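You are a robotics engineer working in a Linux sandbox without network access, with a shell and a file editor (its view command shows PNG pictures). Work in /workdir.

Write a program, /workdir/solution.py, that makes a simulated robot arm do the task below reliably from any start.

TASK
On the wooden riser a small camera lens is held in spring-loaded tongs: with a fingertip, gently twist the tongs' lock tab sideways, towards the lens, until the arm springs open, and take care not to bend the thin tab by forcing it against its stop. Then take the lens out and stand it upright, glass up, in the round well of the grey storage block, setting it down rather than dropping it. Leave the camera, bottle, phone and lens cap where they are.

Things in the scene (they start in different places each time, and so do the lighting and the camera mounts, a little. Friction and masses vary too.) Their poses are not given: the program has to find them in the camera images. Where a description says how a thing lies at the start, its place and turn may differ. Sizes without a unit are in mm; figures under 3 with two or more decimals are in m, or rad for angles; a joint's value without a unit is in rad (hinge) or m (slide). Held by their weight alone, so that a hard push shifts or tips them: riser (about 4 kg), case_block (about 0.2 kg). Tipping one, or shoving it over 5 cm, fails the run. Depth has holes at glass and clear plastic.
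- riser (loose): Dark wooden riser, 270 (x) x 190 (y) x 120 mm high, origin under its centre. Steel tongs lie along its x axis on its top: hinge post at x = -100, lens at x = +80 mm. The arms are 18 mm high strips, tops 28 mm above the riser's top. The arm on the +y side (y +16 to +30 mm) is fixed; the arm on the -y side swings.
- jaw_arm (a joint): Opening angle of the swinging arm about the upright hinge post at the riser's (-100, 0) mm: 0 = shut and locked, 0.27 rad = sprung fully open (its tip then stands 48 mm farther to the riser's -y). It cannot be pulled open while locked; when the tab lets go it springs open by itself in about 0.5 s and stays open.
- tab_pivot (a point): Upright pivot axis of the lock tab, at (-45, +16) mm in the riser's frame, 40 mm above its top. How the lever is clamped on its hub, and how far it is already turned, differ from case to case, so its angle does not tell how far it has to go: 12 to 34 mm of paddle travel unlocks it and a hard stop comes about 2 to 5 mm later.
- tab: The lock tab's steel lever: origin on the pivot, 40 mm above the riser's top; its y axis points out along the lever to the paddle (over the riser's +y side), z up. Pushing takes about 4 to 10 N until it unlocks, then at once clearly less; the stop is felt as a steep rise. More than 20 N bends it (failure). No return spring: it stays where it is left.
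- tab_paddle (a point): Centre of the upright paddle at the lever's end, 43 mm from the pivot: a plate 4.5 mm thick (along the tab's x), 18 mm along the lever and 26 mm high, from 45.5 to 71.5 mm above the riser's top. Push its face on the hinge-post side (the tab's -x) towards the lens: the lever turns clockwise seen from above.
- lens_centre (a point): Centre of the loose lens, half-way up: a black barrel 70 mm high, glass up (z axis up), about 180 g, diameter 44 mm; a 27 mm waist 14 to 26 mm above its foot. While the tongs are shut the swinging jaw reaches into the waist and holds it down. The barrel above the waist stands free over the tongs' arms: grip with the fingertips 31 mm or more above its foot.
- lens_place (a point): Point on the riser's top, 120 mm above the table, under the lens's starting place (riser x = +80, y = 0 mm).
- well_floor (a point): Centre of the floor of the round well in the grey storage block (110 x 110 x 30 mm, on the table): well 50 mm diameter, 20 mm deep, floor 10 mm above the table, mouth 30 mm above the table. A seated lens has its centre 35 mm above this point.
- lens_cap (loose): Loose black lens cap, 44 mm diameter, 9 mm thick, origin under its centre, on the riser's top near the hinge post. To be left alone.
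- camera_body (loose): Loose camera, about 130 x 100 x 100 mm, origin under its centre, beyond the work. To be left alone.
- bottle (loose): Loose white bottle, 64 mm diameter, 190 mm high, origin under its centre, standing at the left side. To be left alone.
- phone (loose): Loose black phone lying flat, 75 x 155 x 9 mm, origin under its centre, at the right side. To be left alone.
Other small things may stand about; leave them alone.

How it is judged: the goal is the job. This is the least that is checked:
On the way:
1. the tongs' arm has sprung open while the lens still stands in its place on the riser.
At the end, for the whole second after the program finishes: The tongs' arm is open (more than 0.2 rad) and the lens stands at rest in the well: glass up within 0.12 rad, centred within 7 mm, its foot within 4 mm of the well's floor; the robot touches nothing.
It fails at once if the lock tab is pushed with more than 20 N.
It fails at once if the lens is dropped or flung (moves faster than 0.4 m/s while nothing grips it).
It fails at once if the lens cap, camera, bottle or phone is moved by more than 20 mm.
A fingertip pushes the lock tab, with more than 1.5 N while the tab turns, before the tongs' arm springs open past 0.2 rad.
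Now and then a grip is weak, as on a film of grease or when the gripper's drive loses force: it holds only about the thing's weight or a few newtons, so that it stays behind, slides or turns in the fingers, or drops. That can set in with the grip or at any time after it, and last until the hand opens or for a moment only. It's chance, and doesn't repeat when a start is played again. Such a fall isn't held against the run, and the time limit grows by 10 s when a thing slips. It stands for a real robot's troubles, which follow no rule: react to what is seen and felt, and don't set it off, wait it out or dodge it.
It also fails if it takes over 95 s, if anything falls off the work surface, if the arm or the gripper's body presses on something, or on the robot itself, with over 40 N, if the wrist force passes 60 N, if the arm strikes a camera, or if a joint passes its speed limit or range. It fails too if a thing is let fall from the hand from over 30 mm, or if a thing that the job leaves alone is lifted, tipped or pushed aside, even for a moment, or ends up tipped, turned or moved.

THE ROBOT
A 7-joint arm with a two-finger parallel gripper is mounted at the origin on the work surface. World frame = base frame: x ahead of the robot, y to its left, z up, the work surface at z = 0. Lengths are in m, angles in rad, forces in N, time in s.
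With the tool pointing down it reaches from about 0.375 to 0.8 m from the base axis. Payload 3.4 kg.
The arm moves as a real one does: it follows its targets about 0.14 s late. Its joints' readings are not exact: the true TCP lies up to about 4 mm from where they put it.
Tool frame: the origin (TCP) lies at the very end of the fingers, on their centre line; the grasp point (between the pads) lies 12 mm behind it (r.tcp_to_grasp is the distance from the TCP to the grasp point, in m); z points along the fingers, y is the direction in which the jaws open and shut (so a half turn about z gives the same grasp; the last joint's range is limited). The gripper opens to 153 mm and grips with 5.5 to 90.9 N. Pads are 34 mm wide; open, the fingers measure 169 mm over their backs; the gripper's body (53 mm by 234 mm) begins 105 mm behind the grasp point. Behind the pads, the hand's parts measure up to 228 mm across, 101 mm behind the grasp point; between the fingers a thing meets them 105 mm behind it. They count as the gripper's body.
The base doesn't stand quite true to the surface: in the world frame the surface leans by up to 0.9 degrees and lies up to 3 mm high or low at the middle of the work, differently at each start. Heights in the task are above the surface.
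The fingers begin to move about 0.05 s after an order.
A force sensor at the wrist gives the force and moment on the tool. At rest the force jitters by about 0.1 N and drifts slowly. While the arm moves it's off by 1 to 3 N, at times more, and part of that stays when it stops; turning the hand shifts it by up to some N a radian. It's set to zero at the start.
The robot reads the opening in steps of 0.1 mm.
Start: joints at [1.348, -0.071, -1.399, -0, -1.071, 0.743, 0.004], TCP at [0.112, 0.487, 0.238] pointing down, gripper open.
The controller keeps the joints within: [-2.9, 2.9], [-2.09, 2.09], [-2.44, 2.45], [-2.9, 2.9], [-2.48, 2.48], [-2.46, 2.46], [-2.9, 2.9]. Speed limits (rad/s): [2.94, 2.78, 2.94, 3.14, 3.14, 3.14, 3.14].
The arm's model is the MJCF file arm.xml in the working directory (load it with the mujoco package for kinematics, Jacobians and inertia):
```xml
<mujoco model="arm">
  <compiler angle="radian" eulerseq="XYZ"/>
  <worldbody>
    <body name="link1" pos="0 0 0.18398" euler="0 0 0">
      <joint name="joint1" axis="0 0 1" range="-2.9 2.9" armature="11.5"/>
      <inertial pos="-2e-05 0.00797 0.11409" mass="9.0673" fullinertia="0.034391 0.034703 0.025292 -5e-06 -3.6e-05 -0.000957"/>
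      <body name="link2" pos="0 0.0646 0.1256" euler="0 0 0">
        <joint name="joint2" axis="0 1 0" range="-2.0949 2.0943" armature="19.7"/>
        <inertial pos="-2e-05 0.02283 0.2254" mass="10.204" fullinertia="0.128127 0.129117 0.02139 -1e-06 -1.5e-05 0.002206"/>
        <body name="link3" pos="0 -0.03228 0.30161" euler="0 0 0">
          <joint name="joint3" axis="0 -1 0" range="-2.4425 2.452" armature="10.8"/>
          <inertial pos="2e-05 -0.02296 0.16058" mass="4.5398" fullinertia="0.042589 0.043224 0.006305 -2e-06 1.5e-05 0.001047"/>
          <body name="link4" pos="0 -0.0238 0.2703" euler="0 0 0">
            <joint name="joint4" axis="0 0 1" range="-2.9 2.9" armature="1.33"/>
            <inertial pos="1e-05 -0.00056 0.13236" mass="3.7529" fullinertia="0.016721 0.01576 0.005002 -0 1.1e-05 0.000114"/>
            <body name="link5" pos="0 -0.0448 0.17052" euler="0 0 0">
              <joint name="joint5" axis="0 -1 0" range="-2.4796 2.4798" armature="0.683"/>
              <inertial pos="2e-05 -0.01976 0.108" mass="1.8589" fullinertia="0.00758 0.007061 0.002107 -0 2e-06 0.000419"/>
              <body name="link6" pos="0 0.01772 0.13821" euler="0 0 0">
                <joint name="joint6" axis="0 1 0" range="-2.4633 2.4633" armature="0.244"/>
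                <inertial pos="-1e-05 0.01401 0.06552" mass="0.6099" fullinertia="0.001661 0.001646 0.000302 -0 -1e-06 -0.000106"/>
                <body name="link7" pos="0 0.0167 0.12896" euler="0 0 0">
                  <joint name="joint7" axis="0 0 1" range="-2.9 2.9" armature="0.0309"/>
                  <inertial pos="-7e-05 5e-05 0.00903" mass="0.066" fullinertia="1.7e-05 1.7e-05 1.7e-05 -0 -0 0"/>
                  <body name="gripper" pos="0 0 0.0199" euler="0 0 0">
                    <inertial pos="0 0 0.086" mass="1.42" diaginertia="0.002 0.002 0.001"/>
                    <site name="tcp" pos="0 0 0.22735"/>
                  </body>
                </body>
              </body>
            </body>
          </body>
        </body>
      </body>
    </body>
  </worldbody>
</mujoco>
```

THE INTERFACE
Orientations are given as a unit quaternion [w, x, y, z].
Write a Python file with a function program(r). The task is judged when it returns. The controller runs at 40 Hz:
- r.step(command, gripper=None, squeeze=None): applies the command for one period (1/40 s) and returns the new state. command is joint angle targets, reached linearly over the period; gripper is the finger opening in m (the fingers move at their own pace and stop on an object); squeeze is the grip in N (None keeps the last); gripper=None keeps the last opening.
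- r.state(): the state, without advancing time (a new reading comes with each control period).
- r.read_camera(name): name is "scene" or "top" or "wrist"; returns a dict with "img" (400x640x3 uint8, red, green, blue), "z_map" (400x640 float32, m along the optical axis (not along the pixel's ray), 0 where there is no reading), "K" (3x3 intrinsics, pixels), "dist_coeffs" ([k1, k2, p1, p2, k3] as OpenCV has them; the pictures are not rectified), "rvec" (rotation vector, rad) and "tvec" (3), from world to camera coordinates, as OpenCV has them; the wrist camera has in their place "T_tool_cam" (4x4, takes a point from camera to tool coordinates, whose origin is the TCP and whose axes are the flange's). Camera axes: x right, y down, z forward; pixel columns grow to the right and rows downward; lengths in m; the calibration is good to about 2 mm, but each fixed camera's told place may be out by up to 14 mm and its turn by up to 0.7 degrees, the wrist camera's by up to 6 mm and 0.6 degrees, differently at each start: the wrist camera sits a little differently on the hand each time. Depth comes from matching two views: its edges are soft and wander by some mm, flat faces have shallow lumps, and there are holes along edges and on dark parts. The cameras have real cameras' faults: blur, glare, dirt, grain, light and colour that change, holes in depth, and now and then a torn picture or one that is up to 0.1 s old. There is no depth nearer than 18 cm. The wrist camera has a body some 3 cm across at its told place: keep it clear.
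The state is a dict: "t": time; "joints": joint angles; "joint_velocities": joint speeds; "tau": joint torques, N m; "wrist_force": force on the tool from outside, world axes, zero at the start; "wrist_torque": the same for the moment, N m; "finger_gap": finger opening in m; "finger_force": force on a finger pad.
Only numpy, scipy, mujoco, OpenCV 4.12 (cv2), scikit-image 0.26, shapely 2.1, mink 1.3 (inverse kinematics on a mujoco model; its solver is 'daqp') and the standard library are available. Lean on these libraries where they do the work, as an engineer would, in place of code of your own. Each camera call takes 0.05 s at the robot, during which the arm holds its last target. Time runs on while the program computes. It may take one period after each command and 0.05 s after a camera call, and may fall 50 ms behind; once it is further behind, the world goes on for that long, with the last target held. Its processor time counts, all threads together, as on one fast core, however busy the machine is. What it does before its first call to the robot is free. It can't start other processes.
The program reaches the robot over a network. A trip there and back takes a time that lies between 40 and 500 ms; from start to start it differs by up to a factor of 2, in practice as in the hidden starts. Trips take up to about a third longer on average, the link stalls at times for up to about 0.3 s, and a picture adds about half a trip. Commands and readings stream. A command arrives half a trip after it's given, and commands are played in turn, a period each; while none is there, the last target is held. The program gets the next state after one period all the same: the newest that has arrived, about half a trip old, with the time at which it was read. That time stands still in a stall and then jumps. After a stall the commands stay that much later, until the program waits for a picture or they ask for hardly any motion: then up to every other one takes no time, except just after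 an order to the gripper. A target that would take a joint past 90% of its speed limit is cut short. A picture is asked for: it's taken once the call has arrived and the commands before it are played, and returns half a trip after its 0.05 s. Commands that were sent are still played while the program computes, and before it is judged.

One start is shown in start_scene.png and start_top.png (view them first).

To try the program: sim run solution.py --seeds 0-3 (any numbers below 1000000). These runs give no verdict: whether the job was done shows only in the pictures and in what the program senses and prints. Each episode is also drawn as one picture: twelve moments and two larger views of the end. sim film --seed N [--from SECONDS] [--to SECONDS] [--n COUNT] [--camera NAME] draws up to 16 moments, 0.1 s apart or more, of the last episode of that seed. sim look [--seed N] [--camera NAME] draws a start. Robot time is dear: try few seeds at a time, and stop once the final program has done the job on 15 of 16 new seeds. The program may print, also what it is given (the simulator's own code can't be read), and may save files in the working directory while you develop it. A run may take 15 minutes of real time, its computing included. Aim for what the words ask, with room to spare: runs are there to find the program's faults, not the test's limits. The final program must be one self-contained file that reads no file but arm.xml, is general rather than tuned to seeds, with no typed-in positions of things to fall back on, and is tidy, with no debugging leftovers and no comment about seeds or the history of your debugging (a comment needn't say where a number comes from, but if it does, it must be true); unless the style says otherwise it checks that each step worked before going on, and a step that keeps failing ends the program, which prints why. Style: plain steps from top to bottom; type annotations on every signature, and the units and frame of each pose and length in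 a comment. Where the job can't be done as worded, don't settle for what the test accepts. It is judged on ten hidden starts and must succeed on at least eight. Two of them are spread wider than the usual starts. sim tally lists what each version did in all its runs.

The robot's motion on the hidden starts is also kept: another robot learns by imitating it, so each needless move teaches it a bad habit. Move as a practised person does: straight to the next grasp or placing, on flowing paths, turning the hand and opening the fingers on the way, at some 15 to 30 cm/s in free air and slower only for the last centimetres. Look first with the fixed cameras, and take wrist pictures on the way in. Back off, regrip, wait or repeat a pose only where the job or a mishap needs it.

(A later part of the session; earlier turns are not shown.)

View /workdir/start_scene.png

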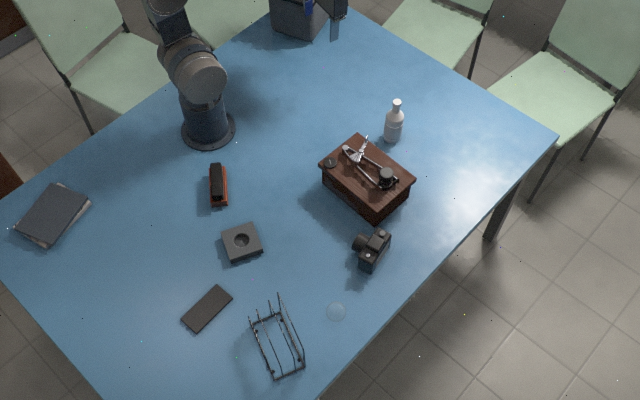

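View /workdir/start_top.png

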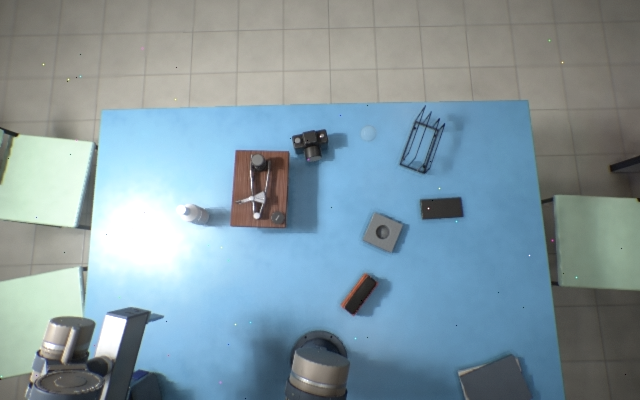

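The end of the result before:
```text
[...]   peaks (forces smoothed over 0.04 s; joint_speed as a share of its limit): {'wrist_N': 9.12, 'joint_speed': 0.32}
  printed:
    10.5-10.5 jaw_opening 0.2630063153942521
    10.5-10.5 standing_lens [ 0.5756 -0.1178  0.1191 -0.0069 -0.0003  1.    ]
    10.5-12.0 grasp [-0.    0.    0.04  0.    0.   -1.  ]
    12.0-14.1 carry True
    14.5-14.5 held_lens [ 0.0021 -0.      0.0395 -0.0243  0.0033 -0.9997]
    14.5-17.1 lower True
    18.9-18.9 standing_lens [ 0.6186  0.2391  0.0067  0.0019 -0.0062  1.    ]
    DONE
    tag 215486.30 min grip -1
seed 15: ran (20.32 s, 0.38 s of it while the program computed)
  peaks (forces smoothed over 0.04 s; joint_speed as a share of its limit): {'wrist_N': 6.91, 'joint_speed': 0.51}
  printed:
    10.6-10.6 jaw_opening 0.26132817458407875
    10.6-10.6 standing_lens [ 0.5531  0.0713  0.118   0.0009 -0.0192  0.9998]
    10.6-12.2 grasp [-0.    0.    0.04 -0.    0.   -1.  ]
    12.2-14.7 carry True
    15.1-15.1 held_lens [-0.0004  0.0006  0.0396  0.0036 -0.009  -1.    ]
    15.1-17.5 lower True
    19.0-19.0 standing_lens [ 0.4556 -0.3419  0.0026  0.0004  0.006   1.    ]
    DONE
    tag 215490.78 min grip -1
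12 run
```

```bash
cd /workdir; sim film --seed 5 --from 10.8 --to 13.8 --n 16 --camera wrist; python - <<'E'
import pickle,lib,numpy as np
np.set_printoptions(precision=1,suppress=True,linewidth=200)
d=pickle.load(open('data/run_215520.08.pkl','rb'))
for q,g,sq,s,p in d['log']:
    if 10.4<s['t']<12: print(round(s['t'],2),p[:3]*1e3,lib.fk(s['joints'])[2,3].round(4),s['wrist_force'],g,sq,round(s['finger_force'],1),round(s['finger_gap']*1e3,1))
E
ls data | tail -13; ls -t pics | head -1
```

```text
picture: /workdir/pics/part_0_5.png
10.43 [ 619.2 -142.4  158.3] 0.1585 [ 0.  -0.8 -0.7] 0.034 15.0 0.0 62.0
10.45 [ 619.2 -142.4  158.3] 0.1582 [ 0.3 -0.2  0.2] 0.034 15.0 0.0 62.0
10.47 [ 619.2 -142.4  158.3] 0.1581 [ 0.3 -0.3  0.2] 0.034 15.0 0.0 60.4
10.5 [ 619.2 -142.4  158.3] 0.158 [ 0.2 -0.2  0.5] 0.034 15.0 0.0 57.2
10.51 [ 619.2 -142.4  158.3] 0.158 [-0.  -0.4  0.4] 0.034 15.0 0.0 55.9
10.53 [ 619.2 -142.4  158.3] 0.1581 [ 0.  -0.1  0.3] 0.034 15.0 0.0 51.5
10.56 [ 619.2 -142.4  158.3] 0.1583 [ 0.4 -0.2  0.6] 0.034 15.0 0.0 46.6
10.61 [ 619.2 -142.4  158.3] 0.1587 [ 0.  -0.5 -1.3] 0.034 15.0 15.0 42.7
10.62 [ 619.2 -142.4  158.3] 0.1587 [ 0.7 -0.5 -1. ] 0.034 15.0 15.0 42.7
10.62 [ 619.2 -142.4  158.5] 0.1587 [ 0.7 -0.5 -1. ] 0.034 15.0 15.0 42.7
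10.65 [ 619.2 -142.4  158.8] 0.1588 [ 0.4 -0.3 -1.3] 0.034 15.0 15.0 42.7
10.68 [ 619.2 -142.4  159.2] 0.1589 [ 0.5 -0.5 -1. ] 0.034 15.0 15.0 42.7
10.73 [ 619.2 -142.4  160. ] 0.1589 [ 0.5 -0.2 -1.4] 0.034 15.0 15.0 42.7
10.76 [ 619.2 -142.4  160.9] 0.1587 [ 0.4 -0.  -1.7] 0.034 15.0 15.0 42.7
10.78 [ 619.2 -142.4  162.3] 0.1588 [ 0.5 -0.4 -1.5] 0.034 15.0 15.0 42.7
10.81 [ 619.2 -142.4  164. ] 0.1586 [ 0.8 -0.1 -0.7] 0.034 15.0 15.0 42.7
10.82 [ 619.2 -142.4  166.1] 0.1586 [ 0.6 -0.   0.4] 0.034 15.0 15.0 42.7
10.84 [ 619.2 -142.4  168.7] 0.1585 [0.9 0.  0.8] 0.034 15.0 15.0 42.7
10.87 [ 619.2 -142.4  171.7] 0.1586 [ 0.5 -0.1  0.2] 0.034 15.0 15.0 42.7
10.88 [ 619.2 -142.4  175.1] 0.1586 [ 0.7 -0.  -0.6] 0.034 15.0 15.0 42.7
10.88 [ 619.2 -142.4  178.9] 0.1586 [ 0.7 -0.  -0.6] 0.034 15.0 15.0 42.7
10.88 [ 619.3 -142.4  182.9] 0.1586 [ 0.7 -0.  -0.6] 0.034 15.0 15.0 42.7
10.97 [ 619.3 -142.3  187. ] 0.1588 [ 0.3  0.1 -1.6] 0.034 15.0 15.0 42.7
11.0 [ 619.3 -142.   191.3] 0.1591 [ 0.2  0.1 -1.9] 0.034 15.0 15.0 42.7
11.02 [ 619.3 -141.5  195.5] 0.1594 [ 0.5  0.1 -2.2] 0.034 15.0 15.0 42.7
11.04 [ 619.4 -140.7  199.7] 0.1601 [ 0.4  0.5 -2.3] 0.034 15.0 15.0 42.7
11.07 [ 619.5 -139.6  203.6] 0.1609 [-0.1  0.2 -1.6] 0.034 15.0 15.0 42.7
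11.09 [ 619.6 -138.   207.2] 0.162 [-0.2  0.4 -1.4] 0.034 15.0 15.0 42.7
11.12 [ 619.8 -136.   210.5] 0.1632 [ 0.  -0.4 -1.8] 0.034 15.0 15.0 42.7
11.16 [ 620.  -133.3  213.4] 0.1656 [ 0.9 -0.5 -2.6] 0.034 15.0 15.0 42.7
11.18 [ 620.2 -130.1  215.9] 0.1675 [ 1.  -0.5 -3.1] 0.034 15.0 15.0 42.7
11.2 [ 620.5 -126.2  217.9] 0.1689 [ 1.4  0.1 -2.7] 0.034 15.0 15.0 42.7
11.22 [ 620.9 -121.7  219.4] 0.1715 [ 1.1  0.2 -2.6] 0.034 15.0 15.0 42.7
11.25 [ 621.3 -116.7  220.5] 0.1746 [ 0.9 -0.1 -1.8] 0.034 15.0 15.0 42.6
11.28 [ 621.7 -111.3  221.3] 0.1794 [ 1.1  0.7 -1.6] 0.034 15.0 15.0 42.6
11.31 [ 622.2 -105.5  221.6] 0.1834 [ 0.5  0.5 -1.4] 0.034 15.0 15.0 42.3
11.32 [622.7 -99.4 221.7] 0.1863 [ 0.5 -0.5 -1.4] 0.034 15.0 14.9 42.1
11.35 [623.2 -93.1 221.4] 0.1908 [ 0.6 -0.5  0.1] 0.034 15.0 0.0 39.8
11.38 [623.7 -86.6 220.9] 0.1955 [ 1.1 -2.1 -0.1] 0.034 45.0 0.0 37.5
11.4 [624.2 -80.7 220.2] 0.2001 [ 0.9 -1.3  0.8] 0.062 45.0 0.0 36.0
11.43 [624.6 -75.4 219.5] 0.2045 [ 1.1 -1.9  1.6] 0.062 45.0 0.0 35.2
11.46 [624.9 -70.8 218.7] 0.2099 [ 0.8 -1.   1.4] 0.062 45.0 0.0 34.6
11.48 [625.2 -66.9 218. ] 0.2134 [ 0.3 -1.3  0.8] 0.062 45.0 0.0 34.3
11.51 [625.5 -63.6 217.4] 0.2164 [-0.1 -1.2  1.1] 0.062 45.0 0.0 34.2
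11.53 [625.7 -61.  216.9] 0.2189 [ 0.3 -1.4  1.6] 0.062 45.0 0.0 34.1
11.56 [625.9 -59.  216.5] 0.2208 [ 0.3 -1.4  1.9] 0.062 45.0 0.0 34.1
11.57 [626.  -57.7 216.2] 0.2217 [ 0.6 -1.1  1.8] 0.062 45.0 0.0 34.1
11.6 [626.  -57.1 216. ] 0.2226 [-0.  -1.2  0.9] 0.062 45.0 0.0 34.1
11.62 [626.  -57.1 216. ] 0.2231 [ 0.3 -1.7 -0.1] 0.062 45.0 0.0 34.1
11.62 [626.  -57.1 216.1] 0.2231 [ 0.3 -1.7 -0.1] 0.062 45.0 0.0 34.1
11.62 [626.  -57.1 216.2] 0.2231 [ 0.3 -1.7 -0.1] 0.062 45.0 0.0 34.1
11.62 [626.  -57.1 216.5] 0.2231 [ 0.3 -1.7 -0.1] 0.062 45.0 0.0 34.1
11.71 [626.  -57.1 217. ] 0.2226 [-0.1 -0.4 -0.2] 0.062 45.0 0.0 41.5
11.73 [626.  -57.1 217.7] 0.222 [ 0.4  1.8 -0.1] 0.062 45.0 0.0 46.1
11.76 [626.  -57.1 218.7] 0.2212 [ 0.4  2.2 -0.7] 0.062 45.0 0.0 51.1
11.81 [626.  -57.1 220. ] 0.2195 [-0.   2.3  0.4] 0.062 45.0 0.0 58.2
11.83 [626.  -57.1 221.6] 0.2187 [ 0.7  1.9 -0.7] 0.062 45.0 0.0 59.7
11.84 [626.  -57.1 223.6] 0.2183 [ 0.7  2.  -0.4] 0.062 45.0 0.0 60.1
11.87 [626.  -57.1 225.8] 0.2175 [ 0.6  2.2 -0.8] 0.062 45.0 0.0 60.9
11.9 [626.  -57.1 228.3] 0.2167 [ 0.7  1.5 -0.6] 0.062 45.0 0.0 61.4
11.93 [626.  -57.1 231. ] 0.2161 [ 0.6  1.1 -0.5] 0.062 45.0 0.0 61.7
11.95 [626.  -57.1 233.6] 0.2158 [ 0.8  0.6 -0.3] 0.062 45.0 0.0 61.8
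11.97 [626.  -57.1 236.2] 0.2157 [ 0.4  0.4 -0.7] 0.062 45.0 0.0 61.8
run_215458.87.pkl
run_215482.35.pkl
run_215486.30.pkl
run_215490.78.pkl
run_215520.08.pkl
start_1799214353.957.pkl
start_1799214353.982.pkl
start_1799214354.059.pkl
start_1799214356.168.pkl
start_1799214360.577.pkl
start_1799214360.643.pkl
start_1799214360.882.pkl
start_1799214364.501.pkl
part_0_5.png
```

View /workdir/pics/part_0_5.png

```bash
cd /workdir; ls -t pics | head -14
```

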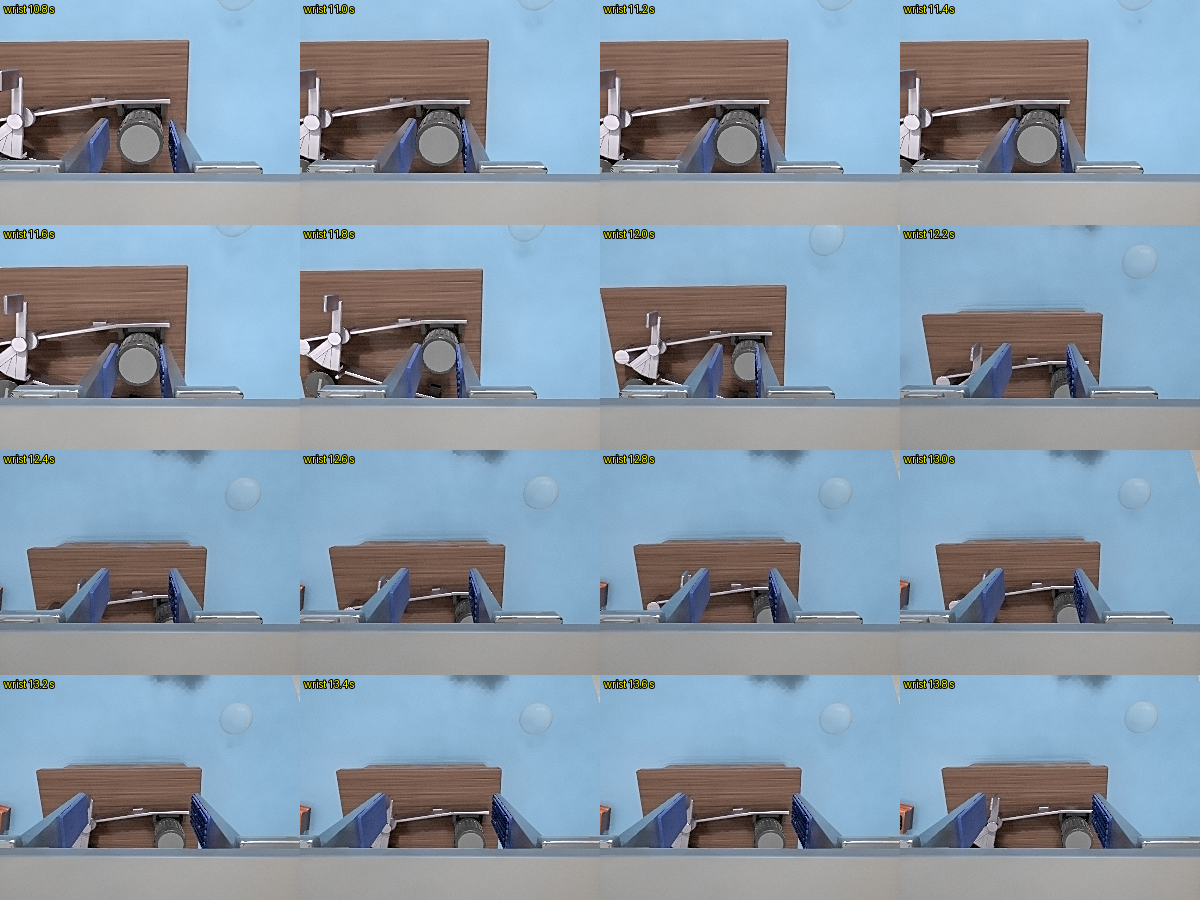

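```text
part_0_5.png
film_34_15.png
film_34_14.png
film_34_13.png
film_34_12.png
film_34_11.png
film_34_10.png
film_34_9.png
film_34_8.png
film_34_7.png
film_34_6.png
film_34_5.png
film_34_4.png
film_22_3.png
```

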